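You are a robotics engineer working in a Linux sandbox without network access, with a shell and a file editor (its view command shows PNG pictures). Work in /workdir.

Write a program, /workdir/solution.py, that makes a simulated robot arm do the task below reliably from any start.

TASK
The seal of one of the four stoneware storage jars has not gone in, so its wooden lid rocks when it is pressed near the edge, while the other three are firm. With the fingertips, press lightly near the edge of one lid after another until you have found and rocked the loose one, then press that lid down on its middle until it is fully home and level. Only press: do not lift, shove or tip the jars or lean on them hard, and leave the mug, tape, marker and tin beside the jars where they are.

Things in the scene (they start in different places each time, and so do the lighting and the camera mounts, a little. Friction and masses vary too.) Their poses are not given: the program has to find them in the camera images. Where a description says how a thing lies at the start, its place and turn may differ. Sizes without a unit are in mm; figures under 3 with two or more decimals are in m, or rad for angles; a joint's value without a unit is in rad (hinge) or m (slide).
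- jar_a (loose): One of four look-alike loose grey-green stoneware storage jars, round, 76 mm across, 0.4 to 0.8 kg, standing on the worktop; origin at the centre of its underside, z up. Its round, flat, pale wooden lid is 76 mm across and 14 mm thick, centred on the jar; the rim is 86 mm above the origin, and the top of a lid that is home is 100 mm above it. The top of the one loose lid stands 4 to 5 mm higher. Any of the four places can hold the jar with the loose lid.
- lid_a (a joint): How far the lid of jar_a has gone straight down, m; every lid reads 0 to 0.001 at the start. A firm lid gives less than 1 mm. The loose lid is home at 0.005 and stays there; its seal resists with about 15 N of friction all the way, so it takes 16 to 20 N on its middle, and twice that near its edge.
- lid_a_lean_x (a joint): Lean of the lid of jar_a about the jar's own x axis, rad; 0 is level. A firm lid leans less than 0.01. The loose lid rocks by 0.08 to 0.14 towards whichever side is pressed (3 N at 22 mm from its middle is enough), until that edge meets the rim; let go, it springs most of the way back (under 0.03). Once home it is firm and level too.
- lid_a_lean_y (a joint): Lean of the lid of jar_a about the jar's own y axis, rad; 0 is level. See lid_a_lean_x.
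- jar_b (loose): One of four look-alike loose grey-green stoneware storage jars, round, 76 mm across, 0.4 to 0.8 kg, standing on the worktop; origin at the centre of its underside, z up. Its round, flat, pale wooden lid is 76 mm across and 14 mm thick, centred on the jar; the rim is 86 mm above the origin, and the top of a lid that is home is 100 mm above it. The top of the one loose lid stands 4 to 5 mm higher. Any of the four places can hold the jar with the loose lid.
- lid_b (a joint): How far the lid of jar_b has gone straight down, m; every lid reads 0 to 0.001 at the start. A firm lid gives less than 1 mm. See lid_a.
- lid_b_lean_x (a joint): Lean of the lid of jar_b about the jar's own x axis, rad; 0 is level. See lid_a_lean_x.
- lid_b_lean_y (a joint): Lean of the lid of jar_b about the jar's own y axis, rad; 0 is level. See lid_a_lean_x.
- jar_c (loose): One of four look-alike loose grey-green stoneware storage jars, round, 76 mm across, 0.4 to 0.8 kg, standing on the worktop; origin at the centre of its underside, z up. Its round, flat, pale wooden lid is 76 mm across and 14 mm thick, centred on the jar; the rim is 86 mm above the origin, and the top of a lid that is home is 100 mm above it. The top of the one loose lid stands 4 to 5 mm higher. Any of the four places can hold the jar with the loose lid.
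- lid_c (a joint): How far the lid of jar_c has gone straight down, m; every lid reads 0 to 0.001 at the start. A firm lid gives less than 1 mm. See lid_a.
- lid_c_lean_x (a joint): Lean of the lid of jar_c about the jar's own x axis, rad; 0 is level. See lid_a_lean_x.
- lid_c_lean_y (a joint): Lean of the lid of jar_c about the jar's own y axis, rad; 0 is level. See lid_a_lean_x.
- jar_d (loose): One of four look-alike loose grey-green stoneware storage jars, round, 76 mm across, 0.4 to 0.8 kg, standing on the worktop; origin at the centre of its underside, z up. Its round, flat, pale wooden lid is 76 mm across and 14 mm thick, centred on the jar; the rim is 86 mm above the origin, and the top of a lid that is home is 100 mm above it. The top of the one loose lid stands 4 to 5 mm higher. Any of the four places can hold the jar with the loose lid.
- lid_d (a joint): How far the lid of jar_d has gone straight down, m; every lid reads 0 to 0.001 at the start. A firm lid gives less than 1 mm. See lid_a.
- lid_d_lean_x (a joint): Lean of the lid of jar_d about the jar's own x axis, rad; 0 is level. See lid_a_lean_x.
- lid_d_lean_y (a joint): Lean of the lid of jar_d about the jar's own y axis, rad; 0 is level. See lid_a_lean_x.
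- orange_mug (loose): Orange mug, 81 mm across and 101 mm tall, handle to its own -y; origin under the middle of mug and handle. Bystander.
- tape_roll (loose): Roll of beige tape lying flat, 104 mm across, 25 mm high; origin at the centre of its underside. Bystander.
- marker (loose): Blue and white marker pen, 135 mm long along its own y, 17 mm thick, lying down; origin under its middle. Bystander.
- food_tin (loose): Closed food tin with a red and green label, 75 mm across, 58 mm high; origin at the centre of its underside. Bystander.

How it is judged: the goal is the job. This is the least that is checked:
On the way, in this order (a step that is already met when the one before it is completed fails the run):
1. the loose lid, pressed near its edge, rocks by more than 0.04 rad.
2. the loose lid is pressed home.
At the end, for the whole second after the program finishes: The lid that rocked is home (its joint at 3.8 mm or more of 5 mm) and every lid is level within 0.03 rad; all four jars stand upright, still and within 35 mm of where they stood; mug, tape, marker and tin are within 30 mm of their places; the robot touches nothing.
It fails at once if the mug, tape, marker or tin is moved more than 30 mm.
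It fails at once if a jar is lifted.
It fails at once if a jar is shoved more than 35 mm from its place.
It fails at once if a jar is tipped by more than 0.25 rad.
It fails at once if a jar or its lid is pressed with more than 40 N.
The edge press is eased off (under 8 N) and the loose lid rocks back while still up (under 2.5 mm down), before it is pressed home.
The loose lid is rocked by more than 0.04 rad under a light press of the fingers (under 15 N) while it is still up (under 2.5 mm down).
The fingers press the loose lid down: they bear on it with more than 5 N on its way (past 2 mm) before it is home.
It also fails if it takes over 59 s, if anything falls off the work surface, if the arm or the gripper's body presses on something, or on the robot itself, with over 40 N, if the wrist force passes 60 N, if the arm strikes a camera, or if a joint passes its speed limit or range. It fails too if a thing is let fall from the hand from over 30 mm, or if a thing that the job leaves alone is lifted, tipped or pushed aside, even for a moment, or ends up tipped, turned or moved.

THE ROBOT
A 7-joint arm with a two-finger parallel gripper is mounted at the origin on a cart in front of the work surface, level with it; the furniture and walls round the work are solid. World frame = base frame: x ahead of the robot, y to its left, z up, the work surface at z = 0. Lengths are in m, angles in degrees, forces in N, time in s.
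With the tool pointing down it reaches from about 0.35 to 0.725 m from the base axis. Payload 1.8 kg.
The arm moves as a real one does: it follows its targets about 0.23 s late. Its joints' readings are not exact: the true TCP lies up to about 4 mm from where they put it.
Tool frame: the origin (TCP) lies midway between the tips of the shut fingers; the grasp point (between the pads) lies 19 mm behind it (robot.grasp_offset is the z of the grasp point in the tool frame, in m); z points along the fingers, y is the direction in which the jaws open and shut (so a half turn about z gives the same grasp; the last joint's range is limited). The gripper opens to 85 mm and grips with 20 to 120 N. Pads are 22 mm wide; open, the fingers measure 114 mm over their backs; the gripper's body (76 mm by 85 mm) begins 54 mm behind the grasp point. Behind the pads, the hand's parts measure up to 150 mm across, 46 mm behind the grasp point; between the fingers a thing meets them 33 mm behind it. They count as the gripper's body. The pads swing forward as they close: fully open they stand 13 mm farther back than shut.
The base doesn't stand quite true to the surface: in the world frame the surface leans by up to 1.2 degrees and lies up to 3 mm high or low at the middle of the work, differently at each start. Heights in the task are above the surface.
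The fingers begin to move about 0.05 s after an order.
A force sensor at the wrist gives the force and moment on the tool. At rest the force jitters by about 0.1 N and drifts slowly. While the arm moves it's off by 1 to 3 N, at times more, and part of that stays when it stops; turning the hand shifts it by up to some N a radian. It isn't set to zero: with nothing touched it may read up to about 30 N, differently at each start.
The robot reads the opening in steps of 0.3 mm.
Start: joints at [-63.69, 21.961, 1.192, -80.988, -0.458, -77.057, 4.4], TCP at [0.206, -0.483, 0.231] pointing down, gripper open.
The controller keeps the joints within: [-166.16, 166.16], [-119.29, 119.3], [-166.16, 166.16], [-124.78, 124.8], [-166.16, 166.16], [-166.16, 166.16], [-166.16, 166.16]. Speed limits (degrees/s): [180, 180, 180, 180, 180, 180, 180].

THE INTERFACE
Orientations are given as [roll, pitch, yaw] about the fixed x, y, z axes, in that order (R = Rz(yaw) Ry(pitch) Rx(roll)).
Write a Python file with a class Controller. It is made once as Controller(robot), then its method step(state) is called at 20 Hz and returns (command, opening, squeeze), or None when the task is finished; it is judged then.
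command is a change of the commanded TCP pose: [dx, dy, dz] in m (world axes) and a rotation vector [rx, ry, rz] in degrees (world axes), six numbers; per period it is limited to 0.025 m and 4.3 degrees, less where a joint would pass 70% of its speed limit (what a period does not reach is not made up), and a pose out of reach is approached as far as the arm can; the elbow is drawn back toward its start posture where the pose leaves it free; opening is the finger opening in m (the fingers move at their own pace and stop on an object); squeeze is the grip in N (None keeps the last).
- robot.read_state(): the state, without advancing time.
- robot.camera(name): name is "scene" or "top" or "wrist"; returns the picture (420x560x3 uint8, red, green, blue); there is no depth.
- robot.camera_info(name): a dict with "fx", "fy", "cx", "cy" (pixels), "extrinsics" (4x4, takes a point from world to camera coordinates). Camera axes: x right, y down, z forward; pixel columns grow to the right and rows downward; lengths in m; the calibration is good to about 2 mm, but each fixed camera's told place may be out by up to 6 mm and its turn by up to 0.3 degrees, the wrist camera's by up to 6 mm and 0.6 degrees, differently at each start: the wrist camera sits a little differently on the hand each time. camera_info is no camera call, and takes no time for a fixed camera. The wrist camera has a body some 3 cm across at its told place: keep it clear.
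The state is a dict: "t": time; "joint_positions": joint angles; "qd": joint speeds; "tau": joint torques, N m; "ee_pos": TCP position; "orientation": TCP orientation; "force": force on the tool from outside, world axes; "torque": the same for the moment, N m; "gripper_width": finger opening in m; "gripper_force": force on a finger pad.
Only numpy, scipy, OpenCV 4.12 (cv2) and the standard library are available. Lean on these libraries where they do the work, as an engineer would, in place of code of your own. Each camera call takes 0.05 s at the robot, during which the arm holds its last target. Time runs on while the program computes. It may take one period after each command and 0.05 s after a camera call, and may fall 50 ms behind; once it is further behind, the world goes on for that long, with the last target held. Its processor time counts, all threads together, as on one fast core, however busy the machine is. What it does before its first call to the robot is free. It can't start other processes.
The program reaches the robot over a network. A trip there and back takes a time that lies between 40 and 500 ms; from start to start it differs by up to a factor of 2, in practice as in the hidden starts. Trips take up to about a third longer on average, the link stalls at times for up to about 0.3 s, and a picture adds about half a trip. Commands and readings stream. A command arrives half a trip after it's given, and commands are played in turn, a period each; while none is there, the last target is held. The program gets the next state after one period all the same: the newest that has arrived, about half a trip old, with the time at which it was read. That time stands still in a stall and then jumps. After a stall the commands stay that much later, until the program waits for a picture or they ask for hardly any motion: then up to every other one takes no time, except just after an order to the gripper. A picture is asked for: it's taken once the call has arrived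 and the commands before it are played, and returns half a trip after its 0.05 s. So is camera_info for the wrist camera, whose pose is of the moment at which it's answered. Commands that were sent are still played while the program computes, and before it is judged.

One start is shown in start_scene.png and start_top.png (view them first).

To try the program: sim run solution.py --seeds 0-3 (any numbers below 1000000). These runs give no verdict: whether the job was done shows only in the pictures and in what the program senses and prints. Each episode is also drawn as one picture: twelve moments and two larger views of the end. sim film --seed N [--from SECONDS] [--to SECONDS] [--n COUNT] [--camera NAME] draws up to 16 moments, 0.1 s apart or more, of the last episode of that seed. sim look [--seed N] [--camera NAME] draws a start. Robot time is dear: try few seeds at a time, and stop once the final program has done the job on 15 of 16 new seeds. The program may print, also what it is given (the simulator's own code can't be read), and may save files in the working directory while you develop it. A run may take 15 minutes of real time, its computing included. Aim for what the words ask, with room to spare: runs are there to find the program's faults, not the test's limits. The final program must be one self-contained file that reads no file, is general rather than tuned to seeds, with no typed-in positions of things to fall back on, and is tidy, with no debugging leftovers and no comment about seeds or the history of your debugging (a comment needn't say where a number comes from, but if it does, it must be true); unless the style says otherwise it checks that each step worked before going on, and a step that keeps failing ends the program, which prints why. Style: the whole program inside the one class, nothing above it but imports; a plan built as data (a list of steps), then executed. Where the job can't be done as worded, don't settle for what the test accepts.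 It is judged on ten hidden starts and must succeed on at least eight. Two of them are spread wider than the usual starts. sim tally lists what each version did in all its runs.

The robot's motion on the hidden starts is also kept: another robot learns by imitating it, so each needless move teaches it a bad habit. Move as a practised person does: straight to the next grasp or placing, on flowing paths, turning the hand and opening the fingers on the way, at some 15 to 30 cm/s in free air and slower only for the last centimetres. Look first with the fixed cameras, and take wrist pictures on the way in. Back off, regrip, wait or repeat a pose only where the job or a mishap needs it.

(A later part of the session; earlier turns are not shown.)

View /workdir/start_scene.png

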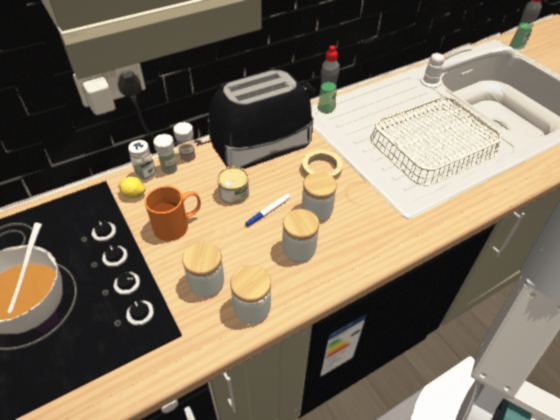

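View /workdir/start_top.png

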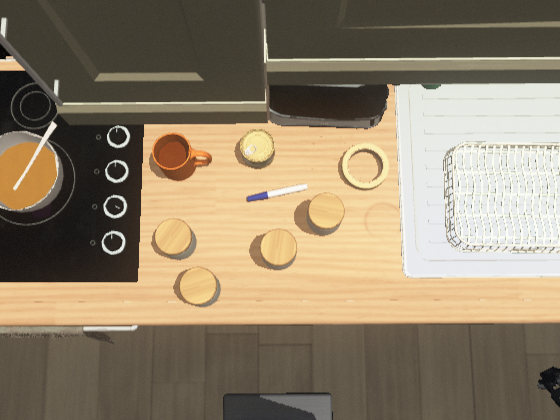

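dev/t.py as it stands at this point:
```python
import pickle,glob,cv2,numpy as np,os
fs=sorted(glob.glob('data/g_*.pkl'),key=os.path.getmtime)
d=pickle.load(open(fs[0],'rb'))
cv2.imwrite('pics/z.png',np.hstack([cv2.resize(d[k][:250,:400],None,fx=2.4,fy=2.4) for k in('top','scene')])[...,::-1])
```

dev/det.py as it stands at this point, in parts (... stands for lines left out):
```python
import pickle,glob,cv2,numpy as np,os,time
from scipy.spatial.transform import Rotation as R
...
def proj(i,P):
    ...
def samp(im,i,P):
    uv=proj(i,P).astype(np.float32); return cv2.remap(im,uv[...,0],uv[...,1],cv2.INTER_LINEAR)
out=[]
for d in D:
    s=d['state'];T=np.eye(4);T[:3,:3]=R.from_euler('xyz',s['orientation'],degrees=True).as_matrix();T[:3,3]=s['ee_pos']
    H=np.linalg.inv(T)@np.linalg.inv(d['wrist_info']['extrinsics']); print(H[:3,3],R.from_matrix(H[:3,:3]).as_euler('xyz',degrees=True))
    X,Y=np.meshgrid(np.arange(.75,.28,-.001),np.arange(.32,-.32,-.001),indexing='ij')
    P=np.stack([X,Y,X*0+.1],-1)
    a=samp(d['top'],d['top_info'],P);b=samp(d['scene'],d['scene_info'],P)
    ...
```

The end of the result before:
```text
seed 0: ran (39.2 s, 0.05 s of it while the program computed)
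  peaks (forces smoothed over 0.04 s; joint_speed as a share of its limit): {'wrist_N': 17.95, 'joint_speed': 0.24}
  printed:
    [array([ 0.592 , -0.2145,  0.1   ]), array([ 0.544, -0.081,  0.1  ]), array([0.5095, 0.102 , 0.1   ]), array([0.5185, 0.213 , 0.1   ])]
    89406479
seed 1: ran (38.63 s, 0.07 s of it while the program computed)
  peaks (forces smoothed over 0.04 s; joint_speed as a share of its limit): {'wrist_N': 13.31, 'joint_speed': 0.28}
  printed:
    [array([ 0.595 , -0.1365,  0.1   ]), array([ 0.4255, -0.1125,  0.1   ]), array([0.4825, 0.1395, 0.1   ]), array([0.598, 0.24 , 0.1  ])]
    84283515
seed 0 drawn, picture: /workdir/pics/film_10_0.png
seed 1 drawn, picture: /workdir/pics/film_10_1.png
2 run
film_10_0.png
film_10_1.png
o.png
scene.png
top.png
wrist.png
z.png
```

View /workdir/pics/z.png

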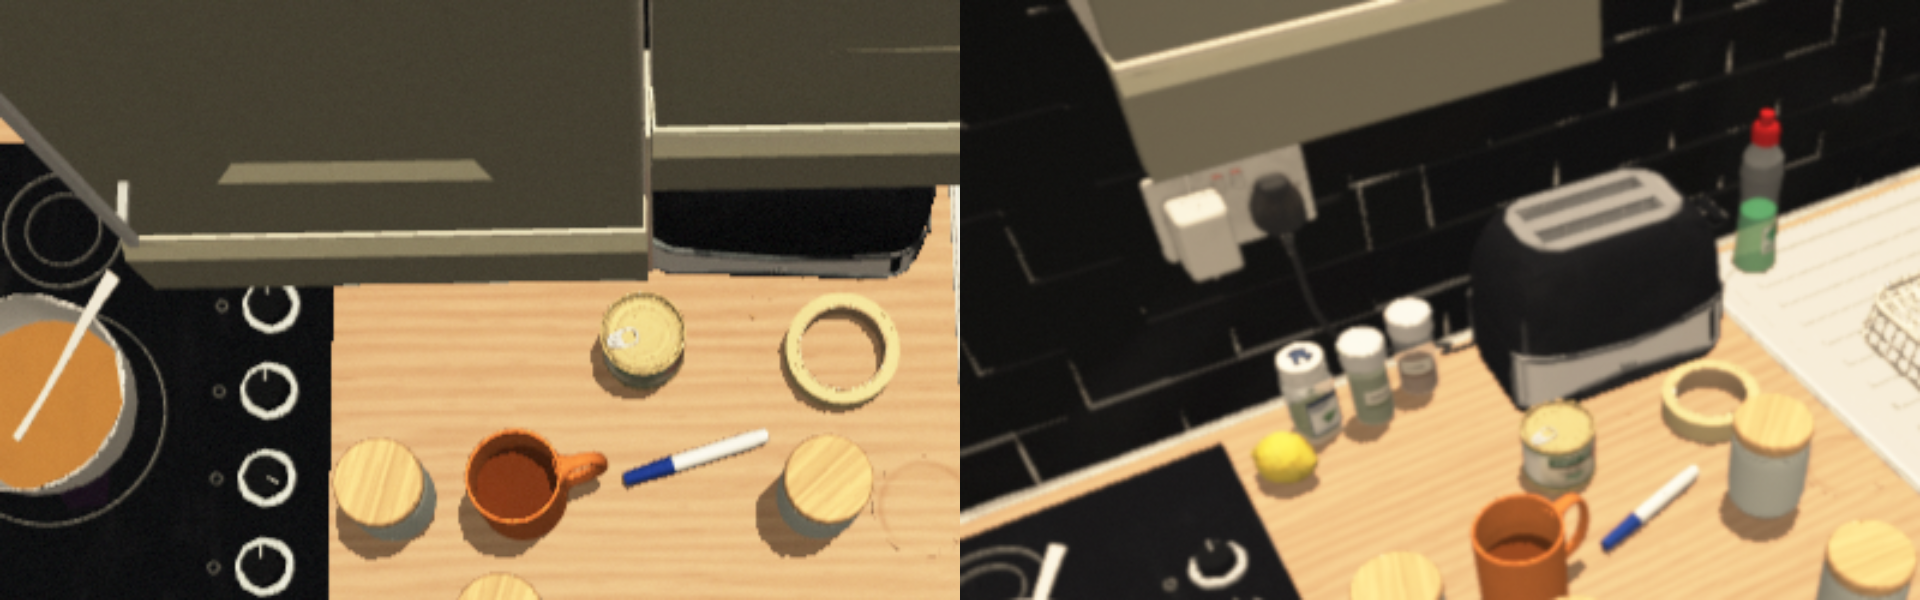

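```bash
cd /workdir; cat > dev/t.py <<'E'
import pickle,glob,cv2,numpy as np,os
np.set_printoptions(precision=4,suppress=True,linewidth=160)
d=pickle.load(open('data/g_84283515.pkl','rb'))
Pm=lambda i:np.array([[i['fx'],0,i['cx']],[0,i['fy'],i['cy']],[0,0,1]])@np.array(i['extrinsics'])[:3]
X=cv2.triangulatePoints(Pm(d['top_info']),Pm(d['scene_info']),np.array([[155,289],[648,280],[137,238]]).T/2.4,np.array([[188,178],[640,57],[155,68]]).T/2.4);print((X[:3]/X[3]).T)
ims=[]
W=480;H=400
plot=np.full((H*2,W*4,3),255,np.uint8)
for r,k in enumerate((89406479,84283515)):
    e=pickle.load(open(f'data/e_{k}.pkl','rb')); L=e['log']
    for j in range(4):
        S=[l for l in L if l['tag'] in(f'down{j}',f'hold{j}',f'up{j}')]
        f0=S[0]['force'][2]
        for z in range(94,118,2): cv2.line(plot,(j*W+(z-94)*20,r*H),(j*W+(z-94)*20,r*H+H),(220,220,220)); cv2.putText(plot,str(z),(j*W+(z-94)*20,r*H+12),0,.35,(0,0,0))
        for f in range(0,18,2): cv2.line(plot,(j*W,r*H+350-f*20),(j*W+W,r*H+350-f*20),(220,220,220))
        for a,b in zip(S,S[1:]):
            p=lambda l:(int(j*W+(l['ee_pos'][2]*1000-94)*20),int(r*H+350-(l['force'][2]-f0)*20))
            cv2.line(plot,p(a),p(b),{'d':(255,0,0),'h':(0,0,0),'u':(0,0,255)}[a['tag'][0]]); cv2.circle(plot,p(a),2,(0,0,0))
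        if r==0 and j<2:
            for l in S: print(l['tag'],'%.3f'%l['t'],'%.2f'%(l['cmd'][2]*1e3),l['ee_pos']*1e3,(l['force']-S[0]['force']).round(2),(l['torque']-S[0]['torque']).round(3))
    ims+=[p[1] for p in e['pics']]
cv2.imwrite('pics/plot.png',plot)
cv2.imwrite('pics/w.png',np.vstack([np.hstack(ims[i:i+3]) for i in range(0,12,3)])[...,::-1])
E
python3 dev/t.py
```

View /workdir/pics/plot.png

View /workdir/pics/w.png

View /workdir/pics/film_10_1.png

```text
[[0.6523 0.3052 0.4693]
 [0.6539 0.0089 0.4648]
 [0.6649 0.2986 0.5271]]
down0 4.125 113.70 [ 560.7261 -230.8756  116.723 ] [0. 0. 0.] [0. 0. 0.]
down0 4.175 113.40 [ 560.693  -230.899   116.5134] [0.   0.11 0.05] [-0.012  0.019  0.011]
down0 4.225 113.10 [ 560.675  -230.8874  116.3669] [0.1  0.   0.04] [-0.002  0.001  0.007]
down0 4.275 112.80 [ 560.6555 -230.8707  116.2431] [0.15 0.12 0.14] [-0.001  0.001  0.013]
down0 4.325 112.50 [ 560.6366 -230.8762  116.1229] [-0.    0.11 -0.12] [0.    0.012 0.013]
down0 4.375 112.20 [ 560.6456 -230.8371  115.9762] [0.07 0.17 0.03] [-0.013  0.001  0.012]
down0 4.425 111.90 [ 560.6552 -230.8794  115.8053] [-0.02  0.14  0.01] [-0.009  0.012  0.011]
down0 4.475 111.60 [ 560.7037 -230.881   115.6036] [ 0.13  0.34 -0.13] [-0.009  0.008  0.013]
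down0 4.517 111.30 [ 560.7608 -230.8712  115.43  ] [ 0.01  0.1  -0.14] [0.001 0.001 0.022]
down0 4.575 111.00 [ 560.6626 -230.8874  115.0423] [ 0.04  0.11 -0.1 ] [-0.018  0.009  0.027]
down0 4.625 110.70 [ 560.5696 -230.7889  114.672 ] [ 0.01 -0.03 -0.06] [-0.017  0.009  0.014]
down0 4.675 110.40 [ 560.5747 -230.7952  114.3766] [ 0.    0.06 -0.14] [-0.008  0.012  0.015]
down0 4.725 110.10 [ 560.568  -230.8292  114.0988] [ 0.16  0.1  -0.02] [-0.02   0.004  0.01 ]
down0 4.775 109.80 [ 560.5655 -230.8221  113.7958] [-0.09 -0.09  0.05] [0.002 0.009 0.01 ]
down0 4.825 109.50 [ 560.5818 -230.8121  113.5028] [-0.04  0.1  -0.12] [-0.006  0.004  0.008]
down0 4.875 109.20 [ 560.5607 -230.8194  113.2103] [ 0.03 -0.06 -0.03] [-0.015  0.012  0.013]
down0 4.925 108.90 [ 560.5678 -230.8175  112.9223] [ 0.03  0.02 -0.  ] [-0.004  0.005  0.007]
down0 4.975 108.60 [ 560.594  -230.8179  112.6478] [ 0.04 -0.04 -0.15] [-0.003  0.014  0.022]
down0 5.017 108.30 [ 560.5813 -230.7932  112.3768] [ 0.01 -0.04  0.01] [-0.004 -0.003  0.002]
down0 5.075 108.00 [ 560.5718 -230.8052  112.0298] [ 0.09 -0.07 -0.16] [-0.02   0.007  0.019]
down0 5.125 107.70 [ 560.5683 -230.8286  111.7408] [-0.31  0.01 -0.11] [-0.016  0.01   0.006]
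down0 5.175 107.40 [ 560.5709 -230.8177  111.4284] [-0.1  -0.19 -0.04] [-0.01   0.016  0.009]
down0 5.225 107.10 [ 560.5668 -230.821   111.1155] [ 0.1  -0.03 -0.01] [-0.015  0.009  0.013]
down0 5.275 106.80 [ 560.5835 -230.8145  110.8375] [-0.02 -0.11  0.03] [-0.011  0.005  0.01 ]
down0 5.325 106.50 [ 560.574 -230.835  110.539] [ 0.1   0.03 -0.09] [-0.019  0.006  0.018]
down0 5.375 106.20 [ 560.5831 -230.8294  110.2467] [0.02 0.17 0.03] [-0.011  0.004  0.01 ]
down0 5.425 105.90 [ 560.5786 -230.8388  109.936 ] [-0.01  0.02 -0.01] [-0.015  0.008  0.009]
down0 5.475 105.60 [ 560.5678 -230.8267  109.6347] [-0.02  0.01  0.08] [-0.018  0.002  0.002]
down0 5.525 105.30 [ 560.5727 -230.8356  109.33  ] [ 0.03 -0.13  0.09] [-0.02   0.002  0.006]
down0 5.575 105.00 [ 560.5558 -230.8325  109.0253] [ 0.06  0.06 -0.07] [-0.009  0.006  0.011]
down0 5.617 104.70 [ 560.583  -230.8103  108.7709] [-0.04  0.12  0.19] [-0.014  0.008  0.006]
down0 5.675 104.40 [ 560.5746 -230.8275  108.4462] [0.26 0.04 0.14] [-0.011  0.004  0.008]
down0 5.725 104.10 [ 560.5649 -230.8286  108.1228] [ 0.15 -0.1   0.16] [-0.019 -0.003  0.015]
down0 5.775 103.80 [ 560.5609 -230.8311  107.8352] [ 0.12 -0.06  0.23] [-0.012  0.003  0.018]
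down0 5.825 103.50 [ 560.5828 -230.8112  107.5297] [ 0.1  -0.05  0.01] [-0.011 -0.002  0.014]
down0 5.875 103.20 [ 560.5673 -230.8392  107.2418] [ 0.11 -0.1   0.15] [-0.002  0.014  0.011]
down0 5.925 102.90 [ 560.5887 -230.8194  106.9392] [0.24 0.07 0.2 ] [-0.02   0.002  0.012]
down0 5.975 102.60 [ 560.5685 -230.8269  106.6276] [0.11 0.   0.15] [-0.017 -0.009  0.005]
down0 6.025 102.30 [ 560.5725 -230.8314  106.3434] [0.14 0.13 0.15] [0.    0.002 0.013]
down0 6.075 102.00 [ 560.5812 -230.8127  106.0335] [0.04 0.09 0.13] [-0.005 -0.003  0.013]
down0 6.125 101.70 [ 560.56   -230.8262  105.7244] [0.06 0.13 0.02] [-0.027  0.006  0.004]
down0 6.175 101.40 [ 560.5793 -230.8168  105.4252] [0.02 0.05 0.12] [-0.013  0.     0.021]
down0 6.217 101.10 [ 560.5811 -230.8431  105.2089] [ 0.01 -0.11  0.06] [-0.018 -0.003  0.017]
down0 6.275 100.80 [ 560.5813 -230.8193  104.834 ] [0.01 0.06 0.06] [-0.013 -0.002  0.018]
down0 6.325 100.50 [ 560.5735 -230.8291  104.5404] [ 0.02 -0.12  0.15] [-0.015  0.     0.016]
down0 6.375 100.20 [ 560.5799 -230.8146  104.2282] [ 0.25  0.14 -0.17] [-0.006  0.005  0.021]
down0 6.425 99.90 [ 560.5613 -230.8122  103.922 ] [-0.04  0.03 -0.2 ] [-0.013 -0.003  0.022]
down0 6.475 99.60 [ 560.5736 -230.8092  103.6418] [-0.02  0.28  0.2 ] [-0.004  0.006  0.022]
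down0 6.525 99.30 [ 560.5796 -230.7968  103.3289] [-0.04 -0.02 -0.06] [-0.009  0.008  0.016]
down0 6.575 99.00 [ 560.5684 -230.8217  103.0272] [-0.04  0.01 -0.03] [-0.013  0.     0.004]
down0 6.625 98.70 [ 560.579  -230.8158  102.7242] [-0.1   0.09  0.11] [-0.006  0.001  0.011]
down0 6.675 98.40 [ 560.5693 -230.8198  102.4348] [0.08 0.09 0.18] [-0.009 -0.     0.017]
down0 6.725 98.10 [ 560.5713 -230.8243  102.1269] [0.26 0.04 0.17] [-0.006 -0.     0.015]
down0 6.775 97.80 [ 560.5823 -230.8112  101.8313] [ 0.05 -0.02  0.05] [-0.011  0.011  0.005]
down0 6.825 97.50 [ 560.581  -230.8281  101.5249] [0.2  0.12 0.1 ] [-0.016 -0.     0.018]
down0 6.875 97.20 [ 560.57   -230.821   101.2312] [0.04 0.01 0.11] [-0.011  0.001  0.015]
down0 6.925 96.90 [ 560.5542 -230.8254  100.9239] [-0.09  0.29  0.06] [-0.007  0.001  0.022]
down0 6.975 96.60 [ 560.5712 -230.8052  100.6139] [0.04 0.16 0.1 ] [-0.007  0.011  0.012]
down0 7.025 96.30 [ 560.5692 -230.8206  100.3233] [ 0.1   0.08 -0.03] [-0.001  0.006  0.011]
down0 7.075 96.00 [ 560.5565 -230.8226  100.0319] [0.03 0.11 0.09] [-0.012  0.012  0.019]
down0 7.125 95.70 [ 560.5599 -230.8155   99.7253] [-0.08  0.03  0.13] [0.002 0.005 0.009]
down0 7.175 95.40 [ 560.5734 -230.8211   99.436 ] [-0.1   0.28  0.01] [-0.02   0.005  0.012]
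down0 7.225 95.10 [ 560.5829 -230.8223   99.146 ] [0.02 0.19 0.08] [-0.012  0.006  0.018]
down0 7.275 94.80 [ 560.57   -230.8499   98.8404] [ 0.1   0.13 -0.13] [-0.013  0.009  0.026]
down0 7.325 94.50 [ 560.5117 -230.8739   98.6148] [0.16 0.19 0.78] [0.014 0.007 0.01 ]
down0 7.375 94.20 [ 560.4908 -230.8345   98.5232] [0.36 0.23 1.35] [0.028 0.019 0.003]
down0 7.425 93.90 [ 560.4611 -230.8357   98.4657] [-0.01  0.3   1.98] [0.031 0.001 0.011]
down0 7.475 93.60 [ 560.4549 -230.8339   98.4201] [0.14 0.37 2.85] [ 0.054 -0.001  0.01 ]
down0 7.525 93.30 [ 560.4667 -230.8571   98.3274] [-0.07  0.5   3.95] [0.094 0.06  0.006]
down0 7.575 93.00 [ 560.4818 -230.884    98.2558] [-0.56  0.85  5.32] [0.146 0.134 0.012]
down0 7.625 92.70 [ 560.4907 -230.9214   98.1731] [-1.03  1.07  6.37] [0.19  0.2   0.012]
hold0 7.675 92.70 [ 560.5113 -230.911    98.1217] [-1.22  1.21  7.47] [ 0.227  0.247 -0.003]
hold0 7.725 92.70 [ 560.5109 -230.9453   98.0817] [-1.54  1.31  8.24] [0.252 0.293 0.012]
hold0 7.775 92.70 [ 560.5229 -230.9333   98.0269] [-1.65  1.57  9.01] [0.293 0.343 0.014]
hold0 7.825 92.70 [ 560.5208 -230.9723   97.9867] [-1.91  1.74  9.7 ] [0.318 0.374 0.013]
hold0 7.875 92.70 [ 560.7242 -231.2343   97.9893] [-1.42  1.73  9.92] [0.284 0.326 0.008]
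hold0 7.925 92.70 [ 560.7815 -231.3456   97.9419] [-1.68  1.62 10.39] [ 0.303  0.34  -0.002]
hold0 7.975 92.70 [ 560.7829 -231.3596   97.9299] [-1.91  1.57 10.5 ] [0.304 0.368 0.016]
hold0 8.025 92.70 [ 560.7796 -231.3568   97.9077] [-1.87  1.54 10.74] [0.329 0.388 0.003]
hold0 8.075 92.70 [ 560.7818 -231.3499   97.9023] [-1.82  1.81 10.86] [0.327 0.395 0.011]
hold0 8.125 92.70 [ 560.7827 -231.356    97.8908] [-2.    1.73 10.94] [0.332 0.411 0.009]
hold0 8.175 92.70 [ 560.7823 -231.3644   97.9134] [-1.89  1.79 11.05] [ 0.325  0.403 -0.002]
hold0 8.225 92.70 [ 560.7654 -231.35     97.8993] [-1.9   1.63 11.16] [0.322 0.393 0.01 ]
up0 8.275 93.00 [ 560.7854 -231.3538   97.8974] [-1.83  1.79 11.04] [ 0.335  0.395 -0.001]
up0 8.567 93.30 [ 560.7722 -231.3481   97.89  ] [-1.79  1.76 11.33] [0.332 0.371 0.009]
up0 8.617 93.60 [ 560.762  -231.3423   97.872 ] [-1.93  1.54 11.37] [0.331 0.365 0.02 ]
up0 8.658 93.90 [ 560.7865 -231.3402   97.8951] [-1.86  1.69 11.18] [0.328 0.361 0.013]
up0 8.717 94.20 [ 560.7596 -231.3571   97.869 ] [-1.76  1.64 11.33] [0.318 0.366 0.004]
up0 8.767 94.50 [ 560.7597 -231.3356   97.8807] [-1.76  1.67 11.2 ] [0.327 0.365 0.009]
up0 8.817 94.80 [ 560.7834 -231.3349   97.8893] [-1.88  1.71 11.09] [0.322 0.358 0.008]
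up0 8.867 95.10 [ 560.7736 -231.3296   97.8732] [-1.74  1.64 11.13] [0.32  0.345 0.01 ]
up0 8.917 95.40 [ 560.7727 -231.3342   97.8806] [-1.73  1.57 11.15] [0.301 0.336 0.008]
up0 8.967 95.70 [ 560.7523 -231.3461   97.8821] [-1.69  1.56 11.18] [0.287 0.331 0.022]
up0 9.017 96.00 [ 560.7601 -231.3605   97.8876] [-1.53  1.62 11.15] [0.306 0.337 0.016]
up0 9.058 96.30 [ 560.7382 -231.333    97.8955] [-1.2   1.47 10.88] [0.271 0.239 0.008]
up0 9.117 96.60 [ 560.7367 -231.316    97.9377] [-0.68  1.12 10.56] [0.23  0.139 0.008]
up0 9.167 96.90 [ 560.6997 -231.2829   97.9131] [-0.23  1.04 10.46] [0.207 0.051 0.004]
up0 9.217 97.20 [ 560.6635 -231.286    97.9334] [ 0.15  0.7  10.24] [ 0.167 -0.008  0.011]
up0 9.267 97.50 [ 560.6448 -231.2743   97.9255] [ 0.58  0.8  10.17] [ 0.157 -0.062  0.014]
up0 9.317 97.80 [ 560.6457 -231.2841   97.9319] [ 0.41  0.74 10.  ] [ 0.146 -0.063  0.027]
up0 9.367 98.10 [ 560.6365 -231.2829   97.9378] [ 0.55  0.69 10.01] [ 0.156 -0.062  0.007]
up0 9.417 98.40 [ 560.6429 -231.2571   97.9214] [0.44 0.77 9.99] [ 0.154 -0.07   0.007]
up0 9.450 98.70 [ 560.6744 -231.2472   97.9603] [0.4  0.73 9.77] [ 0.139 -0.058  0.016]
up0 9.450 99.00 [ 560.6744 -231.2472   97.9603] [0.4  0.73 9.77] [ 0.139 -0.058  0.016]
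up0 9.567 99.30 [ 560.6587 -231.2579   98.0154] [0.43 0.6  8.73] [ 0.122 -0.044  0.002]
up0 9.617 99.60 [ 560.6785 -231.2427   98.0538] [0.42 0.54 8.23] [ 0.115 -0.05   0.001]
up0 9.667 99.90 [ 560.6854 -231.2477   98.0778] [0.19 0.42 7.82] [ 0.103 -0.048  0.011]
up0 9.717 100.20 [ 560.683  -231.2605   98.0949] [0.28 0.44 7.45] [ 0.1   -0.048  0.004]
up0 9.758 100.50 [ 560.6788 -231.2266   98.127 ] [0.41 0.31 7.15] [ 0.08  -0.074  0.003]
up0 9.817 100.80 [ 560.6815 -231.22     98.1812] [0.75 0.28 6.31] [ 0.044 -0.101  0.012]
up0 9.867 101.10 [ 560.6646 -231.2179   98.2232] [0.82 0.08 5.68] [ 0.033 -0.15   0.002]
up0 9.917 101.40 [ 560.6439 -231.2072   98.2501] [1.04 0.05 5.2 ] [ 0.002 -0.188 -0.   ]
up0 9.967 101.70 [ 560.6115 -231.1917   98.2903] [ 0.97 -0.15  4.42] [-0.031 -0.228 -0.003]
up0 10.017 101.87 [ 560.5059 -231.1056   98.3698] [ 1.48 -0.34  3.37] [-0.074 -0.275  0.024]
up0 10.300 102.86 [ 558.7414 -229.7685   99.9974] [ 0.15 -0.05  0.14] [-0.005  0.004  0.003]
up0 10.358 104.96 [ 559.1743 -230.3909  101.0416] [ 0.1  -0.46  0.1 ] [-0.034 -0.003  0.006]
up0 10.408 108.05 [ 559.5933 -230.225   101.674 ] [-0.18  0.13  0.13] [-0.009 -0.007  0.009]
up0 10.458 111.70 [ 559.8756 -230.0574  102.1576] [ 0.17  0.24 -0.07] [-0.003 -0.001  0.019]
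up0 10.508 115.35 [ 559.9378 -230.3678  102.7358] [ 0.1  -0.08 -0.05] [-0.003 -0.008  0.01 ]
up0 10.558 118.44 [ 559.9891 -230.5116  103.5788] [ 0.   -0.03 -0.1 ] [-0.015  0.012  0.013]
up0 10.608 120.54 [ 560.1661 -230.291   104.8794] [ 0.11 -0.16 -0.31] [0.    0.003 0.008]
up0 10.658 121.53 [ 560.2457 -230.3495  106.7095] [ 0.49 -0.25 -0.08] [0.005 0.007 0.005]
up0 10.708 121.70 [ 560.2237 -230.7093  109.0847] [ 0.14 -0.3   0.05] [-0.011  0.006  0.005]
down1 13.583 113.70 [512.6239 -97.3341 116.7262] [0. 0. 0.] [0. 0. 0.]
down1 13.633 113.40 [512.615  -97.3787 116.4813] [-0.02 -0.05 -0.02] [-0.003 -0.017 -0.003]
down1 13.675 113.10 [512.609  -97.3424 116.3366] [ 0.03 -0.03 -0.  ] [-0.008 -0.001 -0.007]
down1 13.733 112.80 [512.5954 -97.3395 116.1878] [ 0.11 -0.05  0.1 ] [ 0.    -0.02  -0.013]
down1 13.783 112.50 [512.613 -97.339 116.086] [ 0.04 -0.01  0.08] [ 0.004 -0.    -0.004]
down1 13.833 112.20 [512.6029 -97.357  115.9232] [-0.15 -0.19 -0.02] [ 0.005  0.001 -0.008]
down1 13.883 111.90 [512.6071 -97.3403 115.744 ] [ 0.04 -0.19 -0.15] [ 0.016 -0.015 -0.011]
down1 13.933 111.60 [512.5884 -97.3445 115.506 ] [-0.    0.    0.15] [ 0.004 -0.002 -0.009]
down1 13.983 111.30 [512.5872 -97.3381 115.2522] [-0.05 -0.1   0.24] [ 0.004 -0.009 -0.001]
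down1 14.033 111.00 [512.5825 -97.3144 114.986 ] [-0.09  0.04  0.1 ] [-0.008 -0.004 -0.004]
down1 14.083 110.70 [512.5942 -97.3371 114.7118] [-0.02 -0.03  0.18] [ 0.008 -0.001 -0.013]
down1 14.133 110.40 [512.5533 -97.3183 114.3905] [ 0.07 -0.03 -0.04] [ 0.01  -0.004 -0.006]
down1 14.183 110.10 [512.5696 -97.3352 114.114 ] [ 0.05 -0.03  0.08] [ 0.015 -0.007  0.004]
down1 14.233 109.80 [512.5832 -97.325  113.8279] [-0.01 -0.13  0.08] [-0.004 -0.013 -0.013]
down1 14.283 109.50 [512.5677 -97.3329 113.5461] [-0.02 -0.06 -0.01] [ 0.005 -0.015 -0.004]
down1 14.333 109.20 [512.5651 -97.3244 113.2279] [ 0.06 -0.06  0.07] [ 0.007 -0.01  -0.007]
down1 14.375 108.90 [512.5758 -97.3243 112.9971] [ 0.02 -0.18  0.14] [-0.001 -0.017 -0.014]
down1 14.433 108.60 [512.57   -97.3206 112.6378] [ 0.07 -0.27 -0.28] [-0.004 -0.008 -0.008]
down1 14.483 108.30 [512.5587 -97.343  112.3313] [ 0.   -0.09  0.04] [-0.001  0.004  0.   ]
down1 14.533 108.00 [512.5645 -97.3202 112.0282] [ 0.24 -0.09  0.16] [ 0.001  0.003 -0.014]
down1 14.583 107.70 [512.5644 -97.3156 111.7295] [ 0.15 -0.02 -0.19] [ 0.011 -0.006 -0.   ]
down1 14.633 107.40 [512.5711 -97.3141 111.4449] [ 0.03 -0.35 -0.08] [-0.004 -0.002  0.012]
down1 14.683 107.10 [512.5707 -97.3171 111.1363] [-0.   -0.07 -0.05] [-0.003 -0.001  0.   ]
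down1 14.733 106.80 [512.571  -97.3146 110.8386] [ 0.1  -0.17  0.03] [ 0.005 -0.013 -0.008]
down1 14.775 106.50 [512.5648 -97.33   110.5704] [ 0.17 -0.18  0.04] [ 0.005 -0.011 -0.007]
down1 14.833 106.20 [512.5754 -97.321  110.2542] [-0.15 -0.15 -0.12] [-0.006 -0.004 -0.006]
down1 14.883 105.90 [512.5837 -97.2952 109.9514] [-0.06 -0.27 -0.16] [-0.003 -0.011 -0.01 ]
down1 14.933 105.60 [512.5693 -97.3275 109.6319] [ 0.1  -0.21 -0.1 ] [ 0.011 -0.017 -0.004]
down1 14.983 105.30 [512.576  -97.3172 109.3373] [-0.04 -0.09 -0.11] [-0.01  -0.008 -0.013]
down1 15.033 105.00 [512.5513 -97.3295 109.035 ] [ 0.09 -0.24 -0.01] [ 0.001 -0.005 -0.002]
down1 15.083 104.70 [512.5607 -97.3184 108.7408] [-0.09  0.07  0.03] [-0.002 -0.016 -0.002]
down1 15.133 104.40 [512.5591 -97.3299 108.4486] [-0.07 -0.06  0.04] [-0.002 -0.    -0.014]
down1 15.183 104.10 [512.5693 -97.3054 108.1481] [-0.03 -0.    0.02] [ 0.004 -0.01  -0.009]
down1 15.233 103.80 [512.5678 -97.3122 107.8252] [ 0.16 -0.36 -0.06] [-0.012 -0.01  -0.009]
down1 15.283 103.50 [512.5721 -97.3148 107.5529] [ 0.13 -0.09  0.01] [-0.001 -0.018 -0.001]
down1 15.333 103.20 [512.57   -97.2957 107.2356] [ 0.04 -0.1  -0.08] [ 0.01  -0.008 -0.004]
down1 15.383 102.90 [512.5527 -97.3187 106.9289] [-0.01 -0.3  -0.05] [-0.015 -0.002  0.002]
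down1 15.433 102.60 [512.5476 -97.3408 106.6342] [ 0.05 -0.15 -0.03] [ 0.003 -0.003 -0.01 ]
down1 15.475 102.30 [512.5623 -97.3151 106.3975] [ 0.06 -0.23 -0.1 ] [ 0.002 -0.005 -0.008]
down1 15.533 102.00 [512.5765 -97.3252 106.053 ] [-0.03 -0.25 -0.06] [-0.001 -0.01  -0.006]
down1 15.575 101.70 [512.5689 -97.3379 105.7901] [-0.01 -0.35  0.19] [-0.005 -0.009 -0.003]
down1 15.633 101.40 [512.5591 -97.3317 105.4379] [ 0.22 -0.21 -0.07] [-0.015 -0.008 -0.01 ]
down1 15.683 101.10 [512.5673 -97.3121 105.134 ] [ 0.4  -0.17 -0.08] [-0.007 -0.001  0.004]
down1 15.733 100.80 [512.565  -97.3153 104.8287] [ 0.27 -0.08  0.04] [ 0.006 -0.014 -0.01 ]
down1 15.783 100.50 [512.5623 -97.3149 104.5356] [ 0.34 -0.06 -0.04] [-0.003 -0.006 -0.018]
down1 15.833 100.20 [512.5773 -97.3121 104.2451] [ 0.2  -0.    0.02] [-0.003  0.    -0.013]
down1 15.883 99.90 [512.5587 -97.3038 103.9361] [ 0.26 -0.16 -0.11] [ 0.009 -0.014 -0.004]
down1 15.933 99.60 [512.5578 -97.3125 103.6317] [ 0.24 -0.04  0.02] [ 0.01  -0.004 -0.009]
down1 15.983 99.30 [512.5654 -97.3084 103.3411] [ 0.18  0.02 -0.05] [ 0.009 -0.007 -0.003]
down1 16.033 99.00 [512.5721 -97.3169 103.0447] [ 0.2  -0.16  0.08] [ 0.004 -0.006 -0.014]
down1 16.083 98.70 [512.5534 -97.3336 102.7351] [ 0.2  -0.26 -0.08] [ 0.006  0.005 -0.007]
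down1 16.133 98.40 [512.5593 -97.3157 102.4282] [ 0.07 -0.11 -0.04] [ 0.002 -0.002 -0.015]
down1 16.183 98.10 [512.5664 -97.3197 102.1457] [ 0.   -0.17  0.01] [-0.001 -0.014 -0.015]
down1 16.233 97.80 [512.5573 -97.3471 101.8355] [ 0.13 -0.05 -0.11] [ 0.001 -0.012 -0.   ]
down1 16.283 97.50 [512.5736 -97.3342 101.5564] [-0.02 -0.1  -0.12] [-0.    -0.007  0.002]
down1 16.333 97.20 [512.5733 -97.3185 101.2415] [ 0.05 -0.15  0.07] [-0.008 -0.011 -0.002]
down1 16.383 96.90 [512.5571 -97.3351 100.947 ] [-0.11 -0.19  0.1 ] [ 0.008 -0.01  -0.003]
down1 16.400 96.60 [512.5674 -97.3136 100.8329] [-0.18 -0.25  0.03] [ 0.002 -0.01   0.002]
down1 16.483 96.30 [512.5402 -97.3273 100.3672] [ 0.04 -0.17  0.33] [ 0.001  0.034 -0.011]
down1 16.533 96.00 [512.5381 -97.3925 100.2142] [-0.46  0.04  1.53] [ 0.051  0.081 -0.008]
down1 16.583 95.70 [512.5353 -97.394  100.1322] [-0.62  0.2   2.32] [0.067 0.132 0.002]
down1 16.633 95.40 [512.5539 -97.4097 100.0714] [-0.85  0.2   3.15] [ 0.086  0.176 -0.012]
down1 16.683 95.10 [512.6071 -97.4352 100.0032] [-1.38  0.47  4.05] [0.12  0.236 0.001]
down1 16.733 94.80 [512.6014 -97.4521  99.9321] [-1.57  0.69  5.45] [ 0.144  0.301 -0.015]
down1 16.783 94.50 [512.6024 -97.4834  99.8398] [-2.02  0.63  6.64] [ 0.174  0.379 -0.009]
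hold1 16.833 94.50 [512.6151 -97.4725  99.7793] [-2.28  0.84  7.48] [ 0.204  0.419 -0.006]
hold1 16.883 94.50 [512.685  -97.5583  99.737 ] [-2.11  0.75  8.34] [ 0.199  0.443 -0.008]
hold1 16.933 94.50 [512.9108 -97.7956  99.6862] [-1.94  0.61  8.89] [0.213 0.421 0.002]
hold1 16.983 94.50 [512.9481 -97.8316  99.6352] [-2.34  0.93  9.97] [0.233 0.492 0.012]
hold1 17.033 94.50 [512.9437 -97.8492  99.5632] [-2.84  0.95 10.91] [ 0.252  0.553 -0.001]
hold1 17.083 94.50 [512.9427 -97.8592  99.5282] [-3.03  1.07 11.75] [ 0.276  0.599 -0.002]
hold1 17.133 94.50 [512.9567 -97.8733  99.4792] [-3.31  1.2  12.3 ] [0.292 0.65  0.003]
hold1 17.183 94.50 [513.2434 -98.1227  99.4861] [-2.8   0.98 12.04] [0.263 0.533 0.008]
hold1 17.233 94.50 [513.2928 -98.1773  99.4753] [-2.93  0.88 12.45] [0.282 0.559 0.008]
hold1 17.283 94.50 [513.3014 -98.1716  99.465 ] [-2.95  1.22 12.58] [0.275 0.588 0.013]
hold1 17.325 94.50 [513.3015 -98.1905  99.4575] [-3.06  1.08 12.43] [0.284 0.591 0.02 ]
hold1 17.383 94.50 [513.2858 -98.1817  99.4421] [-2.94  1.05 12.76] [0.278 0.603 0.002]
up1 17.433 94.80 [513.2902 -98.1876  99.4437] [-3.06  1.05 12.68] [0.273 0.608 0.029]
up1 17.725 95.10 [513.2968 -98.1906  99.4303] [-3.2   1.19 12.8 ] [0.294 0.593 0.013]
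up1 17.767 95.40 [513.2977 -98.1841  99.4405] [-3.17  1.05 12.89] [0.273 0.597 0.014]
up1 17.825 95.70 [513.2985 -98.1661  99.425 ] [-2.93  1.02 12.88] [0.28  0.586 0.021]
up1 17.875 96.00 [513.2996 -98.174   99.4365] [-3.03  1.08 12.82] [0.286 0.596 0.014]
up1 17.925 96.30 [513.2977 -98.172   99.4296] [-3.05  1.15 12.84] [0.275 0.596 0.024]
up1 17.975 96.60 [513.2991 -98.1782  99.4454] [-3.07  1.21 12.92] [0.272 0.582 0.012]
up1 18.025 96.90 [513.2881 -98.1732  99.4385] [-2.86  1.13 12.96] [0.279 0.585 0.007]
up1 18.075 97.20 [513.2773 -98.1876  99.428 ] [-2.89  1.09 12.85] [0.28  0.571 0.015]
up1 18.125 97.50 [513.286  -98.1974  99.441 ] [-2.93  1.16 12.8 ] [0.281 0.568 0.015]
up1 18.175 97.80 [513.2631 -98.1637  99.4209] [-2.64  1.07 12.55] [0.263 0.521 0.015]
up1 18.225 98.10 [513.2497 -98.1583  99.4633] [-2.26  0.8  12.43] [0.26  0.432 0.022]
up1 18.275 98.40 [513.2482 -98.1331  99.4662] [-1.86  0.91 12.1 ] [0.247 0.336 0.015]
up1 18.325 98.70 [513.2049 -98.1497  99.4788] [-1.25  0.76 11.96] [0.219 0.248 0.005]
up1 18.375 99.00 [513.1775 -98.151   99.4749] [-0.88  0.83 11.76] [0.213 0.163 0.009]
up1 18.425 99.30 [513.1584 -98.1446  99.4897] [-0.35  0.69 11.57] [0.188 0.053 0.004]
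up1 18.475 99.60 [513.135  -98.114   99.4941] [ 0.21  0.52 11.2 ] [ 0.169 -0.034  0.006]
up1 18.525 99.90 [513.1368 -98.116   99.5093] [ 0.18  0.48 11.27] [ 0.174 -0.032 -0.   ]
up1 18.575 100.20 [513.1445 -98.1278  99.5226] [ 0.08  0.48 10.99] [ 0.158 -0.038  0.006]
up1 18.625 100.50 [513.1434 -98.1044  99.5547] [0.15 0.41 9.98] [ 0.145 -0.026 -0.006]
up1 18.675 100.80 [513.154  -98.0979  99.6029] [0.24 0.33 9.82] [ 0.131 -0.028 -0.003]
up1 18.725 101.10 [513.1538 -98.0987  99.6257] [0.12 0.36 9.33] [ 0.119 -0.022 -0.004]
up1 18.775 101.40 [513.1688 -98.0875  99.6516] [0.09 0.25 8.93] [ 0.109 -0.037 -0.004]
up1 18.825 101.70 [513.1561 -98.1098  99.6731] [0.22 0.23 8.53] [ 0.102 -0.021  0.006]
up1 18.875 102.00 [513.1734 -98.0734  99.6981] [0.1  0.22 8.06] [ 0.108 -0.034 -0.015]
up1 18.925 102.30 [513.1953 -98.098   99.7511] [0.12 0.18 7.72] [ 0.109 -0.047 -0.001]
up1 18.975 102.60 [513.1923 -98.08    99.8018] [0.03 0.02 6.86] [ 0.096 -0.026  0.006]
up1 19.025 102.90 [513.1707 -98.0436  99.8472] [ 0.62 -0.11  5.81] [ 0.054 -0.111 -0.005]
up1 19.075 103.20 [513.1532 -98.0468  99.9193] [ 0.92 -0.33  5.  ] [ 0.027 -0.161 -0.014]
up1 19.125 103.50 [513.1378 -98.0356  99.9674] [ 1.31 -0.43  4.25] [-0.004 -0.235 -0.014]
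up1 19.175 103.67 [512.9313 -97.9505 100.1336] [ 1.87 -0.39  2.33] [-0.042 -0.301 -0.014]
up1 19.458 104.66 [511.5814 -97.0252 103.1697] [-0.02 -0.04 -0.03] [ 0.01  -0.014 -0.013]
up1 19.508 106.76 [511.8471 -96.8315 103.7062] [ 0.21 -0.1  -0.01] [ 0.015 -0.01  -0.008]
up1 19.558 109.85 [511.9999 -97.0689 104.1629] [ 0.25 -0.23 -0.02] [ 0.006 -0.017 -0.015]
up1 19.608 113.50 [512.1448 -97.1365 104.536 ] [ 0.23  0.02 -0.26] [ 0.007 -0.013 -0.01 ]
up1 19.658 117.15 [512.2327 -96.9133 104.9159] [ 0.05  0.3  -0.12] [ 0.011 -0.023 -0.006]
up1 19.708 120.24 [512.2382 -96.9436 105.5535] [ 0.   -0.04 -0.13] [ 0.006 -0.012 -0.007]
up1 19.758 122.34 [512.2471 -97.0952 106.7607] [-0.   -0.16 -0.36] [-0.009 -0.01  -0.011]
up1 19.808 123.33 [512.2856 -97.1156 108.5285] [ 0.23 -0.13 -0.49] [-0.015 -0.011 -0.003]
up1 19.858 123.50 [512.3893 -97.0997 110.8734] [-0.06 -0.3  -0.45] [-0.01   0.003  0.001]
```

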